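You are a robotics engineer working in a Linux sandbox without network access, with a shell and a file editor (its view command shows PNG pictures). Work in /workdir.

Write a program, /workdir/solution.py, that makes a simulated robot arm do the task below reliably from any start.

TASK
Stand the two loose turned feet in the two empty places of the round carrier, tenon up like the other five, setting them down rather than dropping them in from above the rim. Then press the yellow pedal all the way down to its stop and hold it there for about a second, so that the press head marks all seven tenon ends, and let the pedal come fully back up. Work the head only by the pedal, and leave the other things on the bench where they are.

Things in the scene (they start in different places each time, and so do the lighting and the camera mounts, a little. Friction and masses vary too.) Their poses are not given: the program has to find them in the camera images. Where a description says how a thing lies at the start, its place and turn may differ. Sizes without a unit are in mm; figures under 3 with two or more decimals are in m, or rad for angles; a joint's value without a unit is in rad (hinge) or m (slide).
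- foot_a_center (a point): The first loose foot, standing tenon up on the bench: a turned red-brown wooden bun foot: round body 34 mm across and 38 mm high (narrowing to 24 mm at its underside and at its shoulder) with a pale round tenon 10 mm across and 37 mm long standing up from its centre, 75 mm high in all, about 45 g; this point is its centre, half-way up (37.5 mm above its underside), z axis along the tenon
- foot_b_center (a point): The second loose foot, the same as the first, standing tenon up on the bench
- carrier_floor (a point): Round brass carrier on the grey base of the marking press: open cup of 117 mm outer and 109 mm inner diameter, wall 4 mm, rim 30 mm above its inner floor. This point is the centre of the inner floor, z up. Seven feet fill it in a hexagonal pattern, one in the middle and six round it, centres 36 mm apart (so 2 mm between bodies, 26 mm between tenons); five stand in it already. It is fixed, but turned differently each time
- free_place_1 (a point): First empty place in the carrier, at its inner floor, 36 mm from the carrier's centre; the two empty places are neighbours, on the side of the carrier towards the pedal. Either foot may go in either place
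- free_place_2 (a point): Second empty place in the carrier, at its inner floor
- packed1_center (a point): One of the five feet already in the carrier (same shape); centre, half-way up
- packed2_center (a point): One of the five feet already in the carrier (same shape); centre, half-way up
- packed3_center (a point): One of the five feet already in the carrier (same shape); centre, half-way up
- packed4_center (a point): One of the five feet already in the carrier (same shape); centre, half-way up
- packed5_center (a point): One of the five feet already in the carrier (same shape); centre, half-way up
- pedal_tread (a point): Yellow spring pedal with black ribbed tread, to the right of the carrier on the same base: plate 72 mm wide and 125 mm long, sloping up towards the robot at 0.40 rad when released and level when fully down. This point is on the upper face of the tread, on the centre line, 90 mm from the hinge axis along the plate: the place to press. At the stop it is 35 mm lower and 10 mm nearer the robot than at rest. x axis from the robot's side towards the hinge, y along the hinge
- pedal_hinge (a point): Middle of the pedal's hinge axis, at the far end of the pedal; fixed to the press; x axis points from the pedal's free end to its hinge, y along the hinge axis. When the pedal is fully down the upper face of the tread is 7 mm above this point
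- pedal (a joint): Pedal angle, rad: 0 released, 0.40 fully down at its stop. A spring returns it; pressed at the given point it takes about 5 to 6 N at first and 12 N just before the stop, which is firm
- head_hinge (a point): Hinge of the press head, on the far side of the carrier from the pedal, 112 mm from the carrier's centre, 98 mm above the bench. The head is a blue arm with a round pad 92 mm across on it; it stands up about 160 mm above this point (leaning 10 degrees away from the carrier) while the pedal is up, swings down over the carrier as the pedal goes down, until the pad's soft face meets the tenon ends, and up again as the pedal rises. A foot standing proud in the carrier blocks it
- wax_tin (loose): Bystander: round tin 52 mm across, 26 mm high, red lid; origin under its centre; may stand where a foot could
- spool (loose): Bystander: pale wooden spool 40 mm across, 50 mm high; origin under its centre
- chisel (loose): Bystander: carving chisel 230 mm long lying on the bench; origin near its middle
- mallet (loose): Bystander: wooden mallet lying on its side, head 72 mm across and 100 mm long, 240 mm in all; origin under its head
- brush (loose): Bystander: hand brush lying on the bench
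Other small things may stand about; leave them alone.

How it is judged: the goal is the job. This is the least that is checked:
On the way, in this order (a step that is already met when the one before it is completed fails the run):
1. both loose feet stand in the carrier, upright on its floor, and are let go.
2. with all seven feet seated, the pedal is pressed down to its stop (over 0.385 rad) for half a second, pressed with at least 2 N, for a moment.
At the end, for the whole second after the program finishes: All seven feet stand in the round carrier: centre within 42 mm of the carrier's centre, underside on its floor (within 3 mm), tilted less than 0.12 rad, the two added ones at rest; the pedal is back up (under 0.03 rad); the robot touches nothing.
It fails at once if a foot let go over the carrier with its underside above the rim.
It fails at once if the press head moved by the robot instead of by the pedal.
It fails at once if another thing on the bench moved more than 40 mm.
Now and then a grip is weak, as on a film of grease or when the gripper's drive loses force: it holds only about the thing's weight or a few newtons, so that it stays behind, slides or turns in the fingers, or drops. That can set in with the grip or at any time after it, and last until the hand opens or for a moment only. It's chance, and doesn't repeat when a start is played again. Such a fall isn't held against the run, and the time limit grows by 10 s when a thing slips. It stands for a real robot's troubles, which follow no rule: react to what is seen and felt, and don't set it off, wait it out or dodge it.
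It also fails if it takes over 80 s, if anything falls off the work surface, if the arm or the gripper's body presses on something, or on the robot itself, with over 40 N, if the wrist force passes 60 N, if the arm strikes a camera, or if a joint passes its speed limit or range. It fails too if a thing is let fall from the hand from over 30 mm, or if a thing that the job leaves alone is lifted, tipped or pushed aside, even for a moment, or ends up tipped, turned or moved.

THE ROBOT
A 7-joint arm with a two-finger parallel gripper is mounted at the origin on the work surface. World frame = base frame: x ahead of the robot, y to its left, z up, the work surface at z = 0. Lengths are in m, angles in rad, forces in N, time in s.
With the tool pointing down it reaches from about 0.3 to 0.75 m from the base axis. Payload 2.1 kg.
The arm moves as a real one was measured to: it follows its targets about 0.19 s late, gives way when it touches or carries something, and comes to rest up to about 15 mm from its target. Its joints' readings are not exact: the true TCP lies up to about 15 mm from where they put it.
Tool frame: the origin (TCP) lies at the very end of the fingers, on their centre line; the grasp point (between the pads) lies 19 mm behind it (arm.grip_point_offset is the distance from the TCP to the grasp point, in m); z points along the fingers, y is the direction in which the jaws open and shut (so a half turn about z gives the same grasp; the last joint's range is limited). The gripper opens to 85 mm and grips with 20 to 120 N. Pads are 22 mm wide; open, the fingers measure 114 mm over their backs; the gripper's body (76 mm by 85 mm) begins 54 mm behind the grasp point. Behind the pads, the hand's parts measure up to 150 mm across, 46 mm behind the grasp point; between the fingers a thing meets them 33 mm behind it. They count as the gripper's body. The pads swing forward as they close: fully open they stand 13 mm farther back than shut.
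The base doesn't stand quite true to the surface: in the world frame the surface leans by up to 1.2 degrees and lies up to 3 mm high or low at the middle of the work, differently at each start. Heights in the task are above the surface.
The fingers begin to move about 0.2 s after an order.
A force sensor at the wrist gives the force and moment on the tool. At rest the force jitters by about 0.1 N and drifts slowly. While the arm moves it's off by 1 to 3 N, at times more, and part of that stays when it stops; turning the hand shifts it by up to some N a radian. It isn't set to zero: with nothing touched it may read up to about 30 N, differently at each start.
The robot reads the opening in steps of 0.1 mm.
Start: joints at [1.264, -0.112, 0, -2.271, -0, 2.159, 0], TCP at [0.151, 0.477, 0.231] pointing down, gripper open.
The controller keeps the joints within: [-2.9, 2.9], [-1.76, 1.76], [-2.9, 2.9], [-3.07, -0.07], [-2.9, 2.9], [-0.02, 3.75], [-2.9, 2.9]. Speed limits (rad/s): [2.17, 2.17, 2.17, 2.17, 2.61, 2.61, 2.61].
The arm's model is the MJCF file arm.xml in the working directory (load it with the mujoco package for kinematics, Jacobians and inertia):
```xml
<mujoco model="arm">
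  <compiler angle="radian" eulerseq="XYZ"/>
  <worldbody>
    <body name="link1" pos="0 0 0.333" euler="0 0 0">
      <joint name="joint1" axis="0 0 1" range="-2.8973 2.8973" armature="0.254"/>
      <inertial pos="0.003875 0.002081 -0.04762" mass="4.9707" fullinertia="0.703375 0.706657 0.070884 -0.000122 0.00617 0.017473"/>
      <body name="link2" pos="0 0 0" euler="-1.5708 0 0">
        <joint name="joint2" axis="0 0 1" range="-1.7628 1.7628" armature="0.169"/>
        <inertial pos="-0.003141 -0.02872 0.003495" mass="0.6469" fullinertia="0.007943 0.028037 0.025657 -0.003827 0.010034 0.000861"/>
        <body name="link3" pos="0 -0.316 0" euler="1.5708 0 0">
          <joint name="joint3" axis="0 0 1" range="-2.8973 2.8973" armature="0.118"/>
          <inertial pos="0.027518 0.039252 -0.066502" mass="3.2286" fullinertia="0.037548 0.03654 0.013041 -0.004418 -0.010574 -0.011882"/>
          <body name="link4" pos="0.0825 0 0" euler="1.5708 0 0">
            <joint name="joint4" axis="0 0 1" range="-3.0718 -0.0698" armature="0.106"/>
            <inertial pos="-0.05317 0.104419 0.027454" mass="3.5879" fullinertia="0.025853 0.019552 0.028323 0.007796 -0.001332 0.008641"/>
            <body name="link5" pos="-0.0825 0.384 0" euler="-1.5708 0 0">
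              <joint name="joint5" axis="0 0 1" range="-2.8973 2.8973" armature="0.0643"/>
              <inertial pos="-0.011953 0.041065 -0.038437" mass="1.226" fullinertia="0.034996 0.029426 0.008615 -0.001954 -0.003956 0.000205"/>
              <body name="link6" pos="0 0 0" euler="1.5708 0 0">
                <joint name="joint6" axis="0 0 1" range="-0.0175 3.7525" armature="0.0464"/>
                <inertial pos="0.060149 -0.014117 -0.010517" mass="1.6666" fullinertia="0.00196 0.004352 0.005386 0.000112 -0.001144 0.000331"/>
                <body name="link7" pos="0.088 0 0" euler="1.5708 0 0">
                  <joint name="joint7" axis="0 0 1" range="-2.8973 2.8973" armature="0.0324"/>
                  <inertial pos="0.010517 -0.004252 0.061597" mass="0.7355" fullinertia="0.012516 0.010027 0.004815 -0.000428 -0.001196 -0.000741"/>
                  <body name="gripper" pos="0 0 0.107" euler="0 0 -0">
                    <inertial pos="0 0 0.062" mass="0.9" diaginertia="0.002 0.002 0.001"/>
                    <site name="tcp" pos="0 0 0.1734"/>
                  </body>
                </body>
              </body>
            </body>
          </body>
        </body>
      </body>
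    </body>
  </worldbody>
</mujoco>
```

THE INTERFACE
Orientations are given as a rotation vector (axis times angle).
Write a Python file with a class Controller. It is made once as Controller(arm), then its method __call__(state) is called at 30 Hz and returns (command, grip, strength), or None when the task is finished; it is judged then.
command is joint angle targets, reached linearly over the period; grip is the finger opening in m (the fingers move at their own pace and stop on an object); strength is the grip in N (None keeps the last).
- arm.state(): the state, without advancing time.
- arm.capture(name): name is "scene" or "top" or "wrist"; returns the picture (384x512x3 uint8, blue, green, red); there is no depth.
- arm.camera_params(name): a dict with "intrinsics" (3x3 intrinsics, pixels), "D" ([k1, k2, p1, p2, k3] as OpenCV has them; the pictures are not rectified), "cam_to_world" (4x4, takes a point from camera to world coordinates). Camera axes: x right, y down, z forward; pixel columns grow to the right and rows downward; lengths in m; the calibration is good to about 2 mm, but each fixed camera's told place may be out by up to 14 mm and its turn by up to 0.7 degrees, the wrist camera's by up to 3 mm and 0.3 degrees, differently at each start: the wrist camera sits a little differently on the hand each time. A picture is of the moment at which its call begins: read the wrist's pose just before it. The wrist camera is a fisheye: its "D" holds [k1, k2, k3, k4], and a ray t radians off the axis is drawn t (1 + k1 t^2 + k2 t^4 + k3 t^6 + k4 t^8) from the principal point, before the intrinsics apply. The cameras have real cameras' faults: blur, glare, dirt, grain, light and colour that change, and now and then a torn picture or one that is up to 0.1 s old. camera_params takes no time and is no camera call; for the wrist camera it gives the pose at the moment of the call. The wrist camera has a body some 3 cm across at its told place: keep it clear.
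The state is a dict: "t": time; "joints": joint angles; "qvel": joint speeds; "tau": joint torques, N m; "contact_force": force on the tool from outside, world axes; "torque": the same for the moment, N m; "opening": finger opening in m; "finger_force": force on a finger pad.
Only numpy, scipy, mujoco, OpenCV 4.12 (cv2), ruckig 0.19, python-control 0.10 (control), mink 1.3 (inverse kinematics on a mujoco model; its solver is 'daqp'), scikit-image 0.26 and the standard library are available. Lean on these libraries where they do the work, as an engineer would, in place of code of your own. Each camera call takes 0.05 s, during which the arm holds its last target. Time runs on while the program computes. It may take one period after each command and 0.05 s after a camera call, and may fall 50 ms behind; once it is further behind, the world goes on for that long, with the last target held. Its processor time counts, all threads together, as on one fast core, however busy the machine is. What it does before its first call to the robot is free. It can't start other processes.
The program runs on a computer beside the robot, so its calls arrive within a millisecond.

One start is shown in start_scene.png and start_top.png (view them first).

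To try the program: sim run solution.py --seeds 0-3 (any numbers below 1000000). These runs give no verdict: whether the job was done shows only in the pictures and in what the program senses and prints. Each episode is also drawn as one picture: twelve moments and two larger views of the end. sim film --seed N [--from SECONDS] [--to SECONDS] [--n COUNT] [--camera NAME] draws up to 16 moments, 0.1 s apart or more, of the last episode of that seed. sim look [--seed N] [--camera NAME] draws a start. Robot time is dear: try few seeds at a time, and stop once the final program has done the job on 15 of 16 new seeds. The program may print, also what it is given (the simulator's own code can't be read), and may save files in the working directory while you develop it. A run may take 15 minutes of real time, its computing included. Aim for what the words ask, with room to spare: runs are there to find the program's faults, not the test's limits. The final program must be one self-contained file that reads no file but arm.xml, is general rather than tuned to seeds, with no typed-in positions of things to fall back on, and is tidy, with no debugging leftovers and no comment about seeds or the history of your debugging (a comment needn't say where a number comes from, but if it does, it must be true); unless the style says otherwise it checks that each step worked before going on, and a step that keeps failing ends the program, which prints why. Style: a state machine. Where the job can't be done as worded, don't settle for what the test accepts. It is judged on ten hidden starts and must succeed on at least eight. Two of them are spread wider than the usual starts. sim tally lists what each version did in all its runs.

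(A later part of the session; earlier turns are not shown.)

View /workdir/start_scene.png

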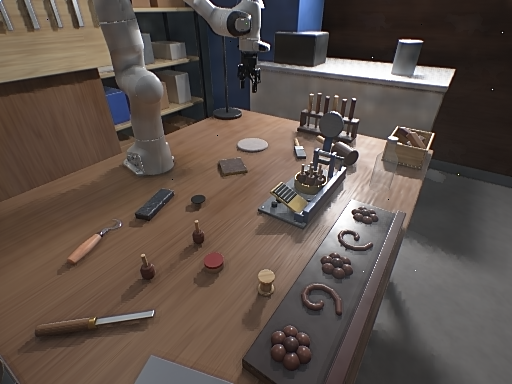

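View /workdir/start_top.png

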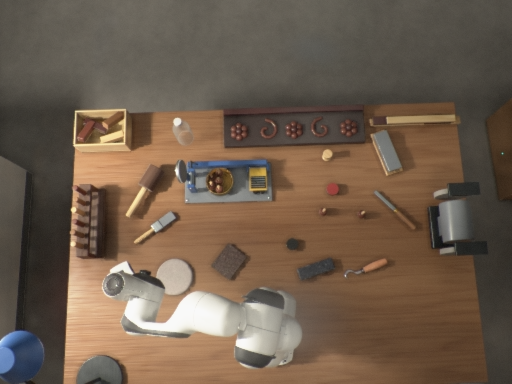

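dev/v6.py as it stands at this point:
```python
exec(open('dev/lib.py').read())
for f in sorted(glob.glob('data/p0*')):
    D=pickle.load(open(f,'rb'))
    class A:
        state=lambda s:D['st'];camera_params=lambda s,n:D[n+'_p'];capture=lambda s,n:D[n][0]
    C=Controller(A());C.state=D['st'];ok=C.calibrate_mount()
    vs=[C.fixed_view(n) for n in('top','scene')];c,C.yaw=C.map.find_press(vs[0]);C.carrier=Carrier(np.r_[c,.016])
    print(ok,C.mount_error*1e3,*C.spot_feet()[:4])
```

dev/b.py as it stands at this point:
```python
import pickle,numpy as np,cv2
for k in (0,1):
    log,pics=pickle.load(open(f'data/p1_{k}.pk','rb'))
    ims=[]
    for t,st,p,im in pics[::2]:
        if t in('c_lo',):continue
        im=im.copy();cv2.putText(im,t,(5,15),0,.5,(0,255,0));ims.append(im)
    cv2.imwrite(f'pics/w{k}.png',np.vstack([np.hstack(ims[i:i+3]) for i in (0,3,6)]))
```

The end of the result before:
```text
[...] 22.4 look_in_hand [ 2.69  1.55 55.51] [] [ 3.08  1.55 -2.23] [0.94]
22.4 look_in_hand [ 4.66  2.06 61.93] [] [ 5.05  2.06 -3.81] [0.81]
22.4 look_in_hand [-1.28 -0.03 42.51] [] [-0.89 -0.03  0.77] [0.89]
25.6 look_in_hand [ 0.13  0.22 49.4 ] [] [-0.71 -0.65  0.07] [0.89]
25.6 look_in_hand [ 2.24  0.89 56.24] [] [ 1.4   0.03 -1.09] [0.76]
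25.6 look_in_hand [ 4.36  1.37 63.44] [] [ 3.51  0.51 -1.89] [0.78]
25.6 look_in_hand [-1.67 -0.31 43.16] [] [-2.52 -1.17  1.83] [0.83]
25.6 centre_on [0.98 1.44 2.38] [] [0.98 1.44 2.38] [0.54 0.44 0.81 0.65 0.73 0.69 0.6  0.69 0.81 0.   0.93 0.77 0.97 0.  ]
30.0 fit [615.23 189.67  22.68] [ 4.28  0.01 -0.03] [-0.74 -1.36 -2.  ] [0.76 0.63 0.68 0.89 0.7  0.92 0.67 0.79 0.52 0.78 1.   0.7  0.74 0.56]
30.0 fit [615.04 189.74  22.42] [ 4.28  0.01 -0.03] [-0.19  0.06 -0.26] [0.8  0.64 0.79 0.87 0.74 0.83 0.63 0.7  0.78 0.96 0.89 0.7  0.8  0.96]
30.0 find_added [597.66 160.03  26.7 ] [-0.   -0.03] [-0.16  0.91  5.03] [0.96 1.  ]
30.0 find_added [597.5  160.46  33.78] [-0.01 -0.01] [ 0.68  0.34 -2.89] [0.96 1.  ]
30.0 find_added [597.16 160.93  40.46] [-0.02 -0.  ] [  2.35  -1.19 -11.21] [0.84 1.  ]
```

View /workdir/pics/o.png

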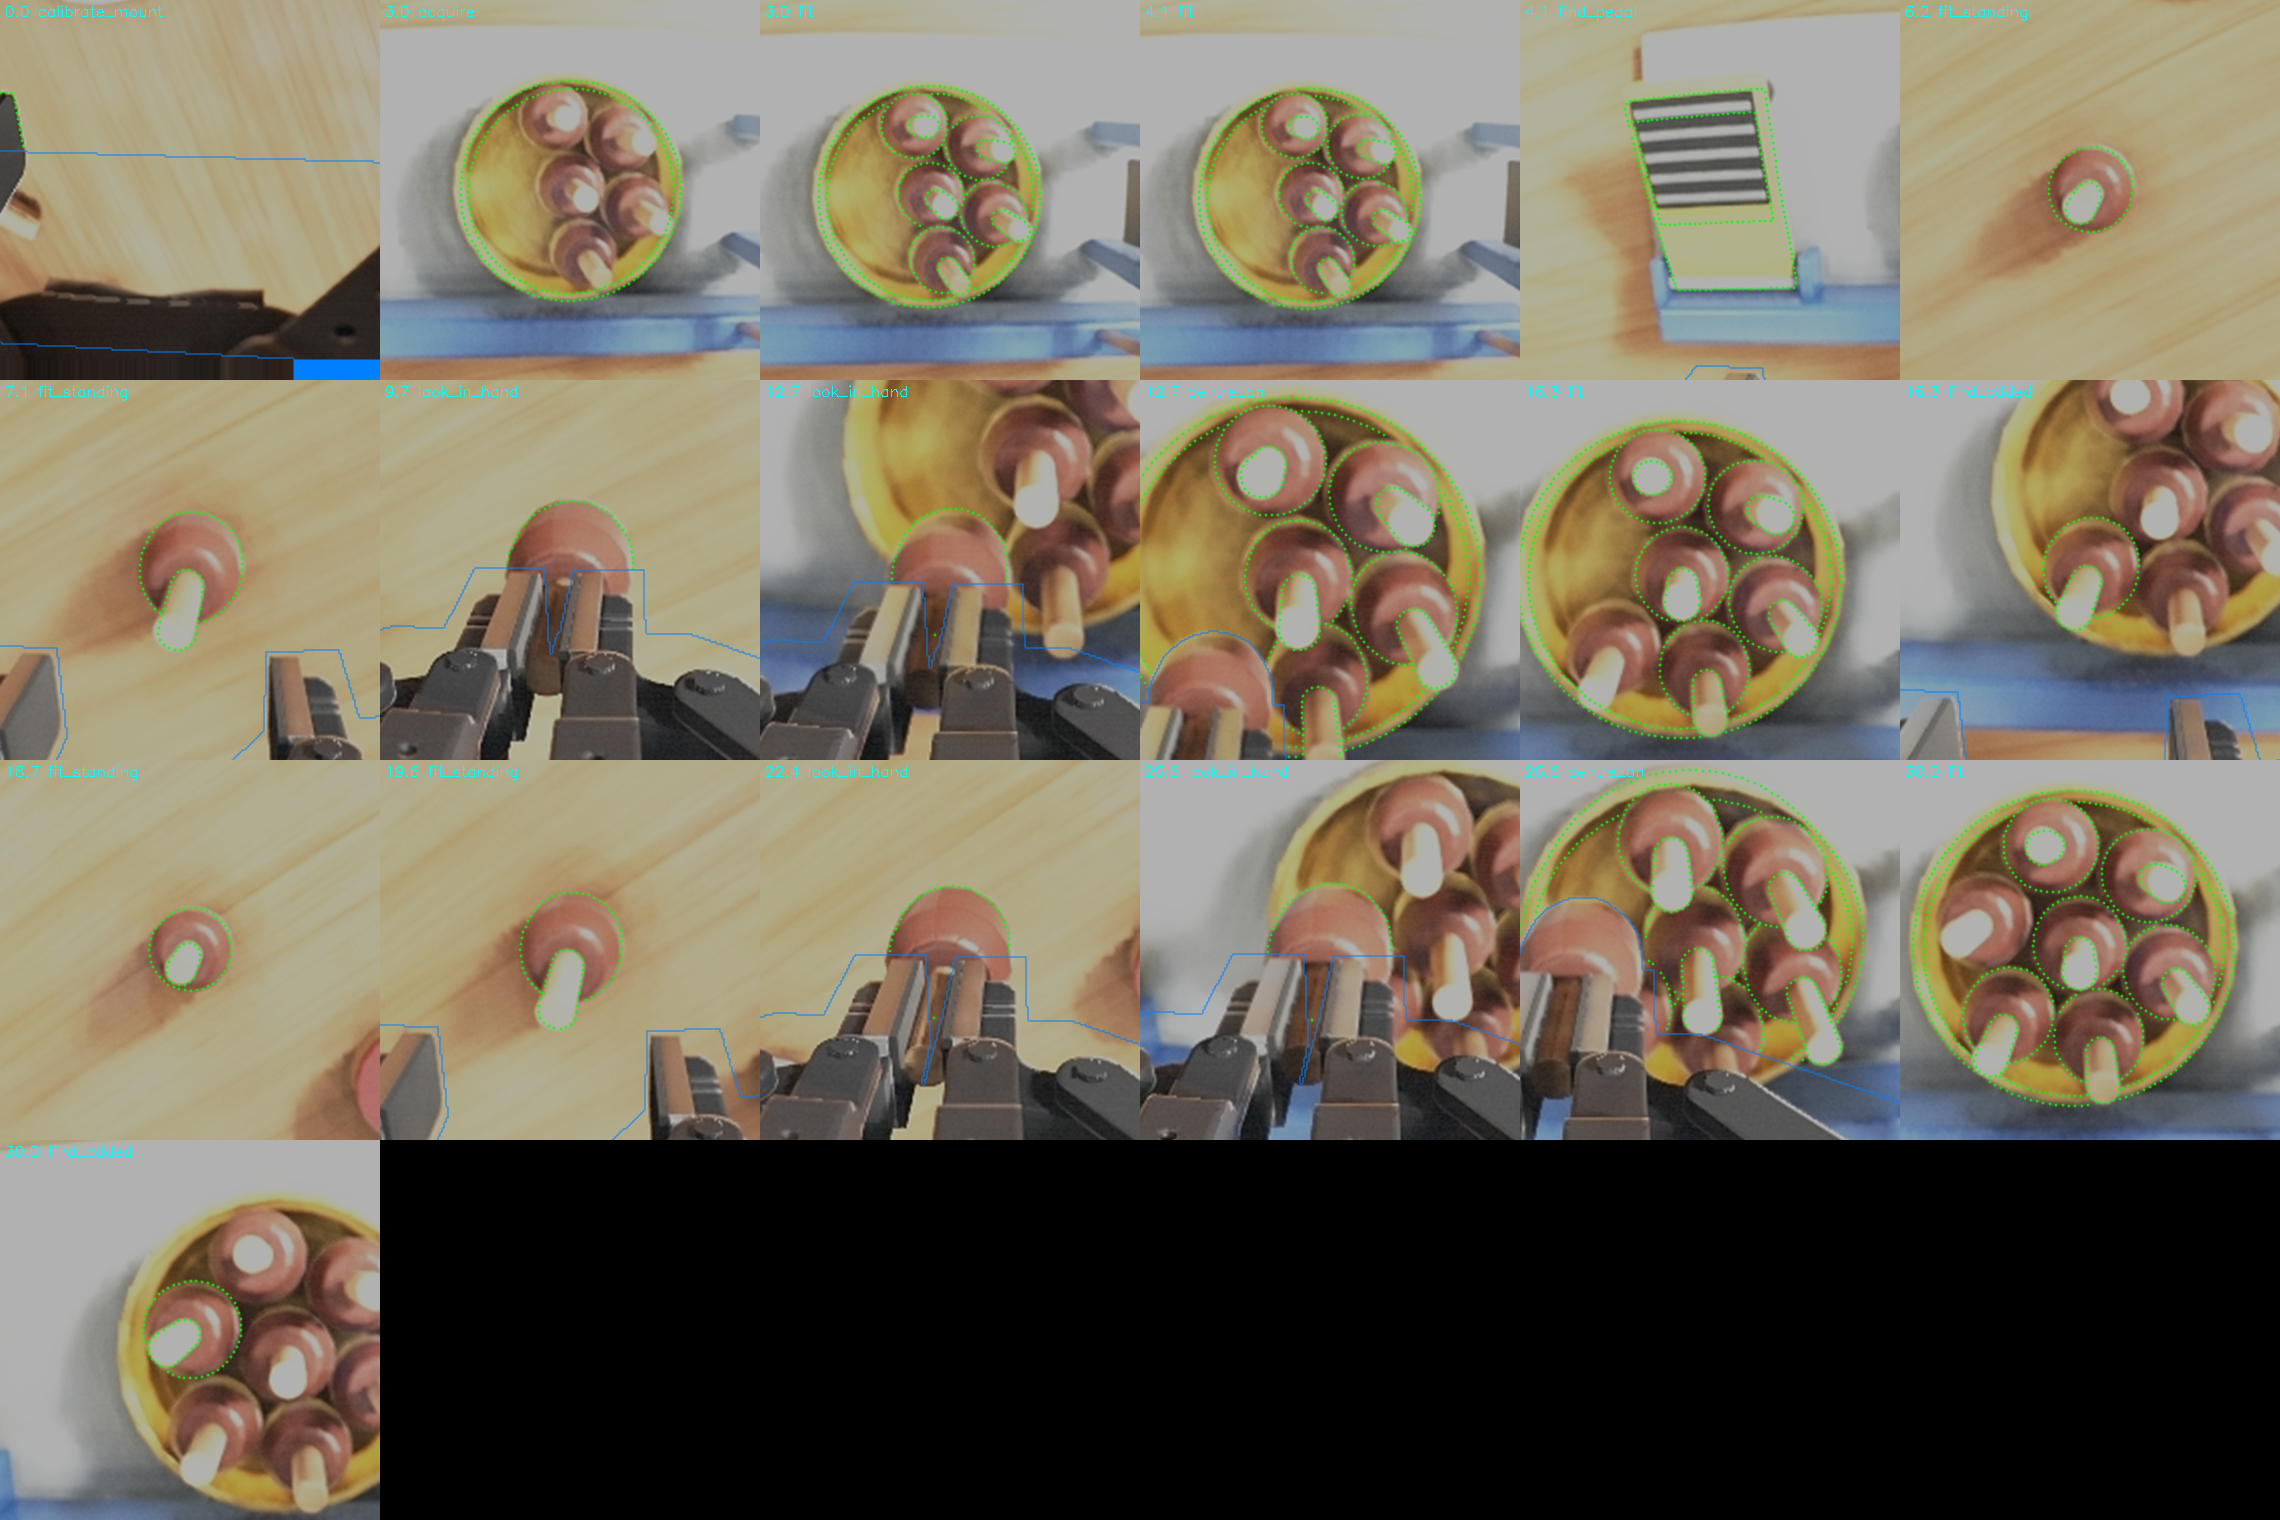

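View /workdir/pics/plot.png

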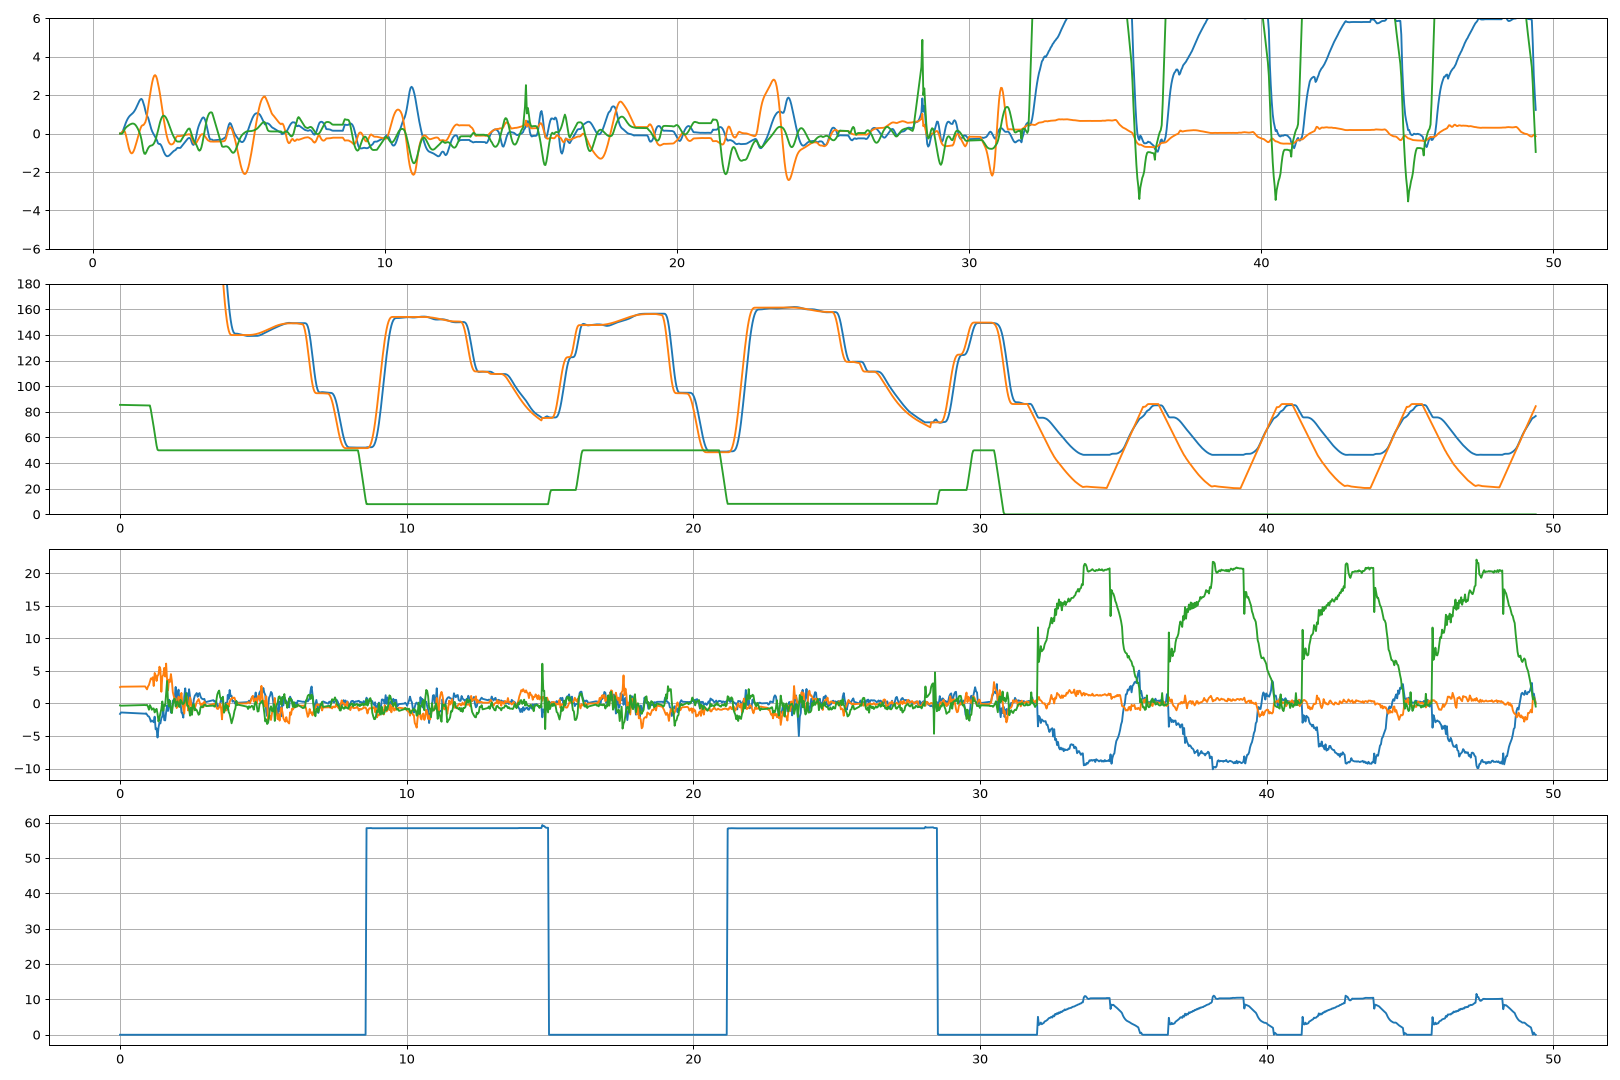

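```bash
cd /workdir; sim film --seed 0 --from 31.5 --to 35.5 --n 8; cat > dev/v8.py <<'E'
exec(open('dev/lib.py').read())
def shots():
    for k,c,th in ((0,[.620,.19,.022],4.22),(1,[.631,.255,.018],4.28)):
        log,pics=pickle.load(open(f'data/p1_{k}.pk','rb'))
        yield [(pics[i][3],pics[i][2],pics[i][1]) for i in (0,4,6,10,12)],c,th,np.array([[2.98,-2.36,-1.9],[2.7,.6,-1.3]][k])*MM
    D=pickle.load(open(sorted(glob.glob('data/r_*'))[0],'rb'))
    sh=sorted({f['shot'] for f in D['fits'] if f['name']=='fit'});yield [D['shots'][i][1:] for i in sh],[.619,.188,.02],4.24,D['mount']
for mode in('shade','log','log3','sqrt','chroma'):
  print(mode)
  for sh,c,th,mount in shots():
    C=Controller(None);C.mount_error=mount;o=[]
    for s in sh:
        v=C.wrist_view(s);sm=cv2.GaussianBlur(s[0].astype('f4'),(0,0),.9)
        if mode=='log':v.colour[...,0]=v.light
        if mode=='log3':v.colour[...,0]=np.log(sm.mean(2)+12)*.6
        if mode=='sqrt':v.colour[...,0]=2*np.sqrt(sm.mean(2)/v.image.mean())
        if mode=='chroma':v.colour[...,0]*=.4
        K=Carrier(c);K.spin=th
        x,q=fit_outline([v],lambda x:K.parts(x[:3],x[3],x[4:],K.offsets,K.filled),np.r_[c,th,0,0],[.005,.005,.01,.1,.02,.02],(7,5,4,3,2,2))
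        y,q2=fit_outline([v],lambda x:K.parts(x[:3],x[3],x[4:],K.offsets,K.filled)[2:],x,[.005,.005,.01,.1,.02,.02],(3,2,2))
        o.append('%5.1f %5.1f (%.2f %.2f)'%(x[2]*1e3,y[2]*1e3,q[1],np.median(q[2:])))
    print('  ',' | '.join(o))
E
python dev/v8.py; ls -t pics | head -2
```

```text
picture: /workdir/pics/part_0_0.png
shade
    27.6  28.5 (0.85 0.90) |  27.5  27.3 (0.82 0.85) |  27.6  28.5 (0.76 0.78) |  28.7  30.6 (0.78 0.86) |  27.2  30.2 (0.90 0.68)
    19.8  22.1 (1.00 0.91) |  20.6  21.4 (1.00 0.87) |  20.8  21.0 (1.00 0.76) |  21.9  22.0 (0.98 0.82) |  18.9  18.4 (0.67 0.54)
    25.9  29.0 (0.76 0.87) |  19.3  29.2 (0.50 0.54) |  27.4  28.7 (0.85 0.87) |  20.2  28.1 (0.72 0.56)
log
    27.9  29.0 (0.85 0.82) |  27.7  27.6 (0.81 0.83) |  27.8  28.1 (0.80 0.67) |  28.6  30.6 (0.72 0.84) |  27.4  30.7 (0.85 0.62)
    20.0  22.2 (0.99 0.88) |  21.0  21.4 (1.00 0.79) |  21.0  20.8 (1.00 0.64) |  22.0  22.4 (0.97 0.85) |  18.7  18.8 (0.67 0.47)
    25.6  27.9 (0.74 0.83) |  18.6  29.1 (0.48 0.47) |  27.0  28.6 (0.67 0.75) |  19.9  28.2 (0.66 0.55)
log3
    28.0  28.8 (0.80 0.84) |  27.9  27.7 (0.77 0.79) |  27.7  27.9 (0.77 0.70) |  28.8  30.5 (0.72 0.86) |  27.4  30.8 (0.85 0.67)
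    20.5  22.0 (0.99 0.89) |  21.4  21.8 (1.00 0.75) |  21.3  21.0 (1.00 0.69) |  22.3  22.5 (0.95 0.86) |  19.5  19.6 (0.67 0.47)
    25.8  27.3 (0.74 0.86) |  26.4  28.8 (0.70 0.72) |  27.6  28.6 (0.79 0.85) |  20.2  28.2 (0.63 0.56)
sqrt
    27.9  28.8 (0.82 0.84) |  27.6  27.5 (0.82 0.85) |  27.7  27.9 (0.79 0.71) |  28.6  30.5 (0.72 0.88) |  27.3  30.3 (0.87 0.61)
    19.6  22.7 (0.99 0.88) |  20.9  21.4 (1.00 0.85) |  20.9  20.9 (1.00 0.68) |  21.9  22.2 (0.99 0.85) |  19.3  21.7 (0.68 0.45)
    25.6  27.8 (0.74 0.88) |  19.0  29.1 (0.45 0.51) |  26.6  28.5 (0.60 0.76) |  19.9  28.1 (0.64 0.54)
chroma
    27.8  28.8 (0.80 0.86) |  28.1  27.2 (0.74 0.84) |  27.8  28.4 (0.68 0.77) |  29.0  30.7 (0.74 0.87) |  27.1  30.2 (0.84 0.68)
    21.1  21.6 (1.00 0.94) |  21.8  21.9 (1.00 0.80) |  21.5  21.0 (1.00 0.74) |  22.5  22.5 (0.93 0.89) |  19.6  19.3 (0.67 0.40)
    26.6  27.3 (0.74 0.88) |  27.3  28.9 (0.85 0.80) |  27.8  28.7 (0.77 0.84) |  20.6  28.2 (0.62 0.58)
part_0_0.png
plot.png
```

View /workdir/pics/part_0_0.png

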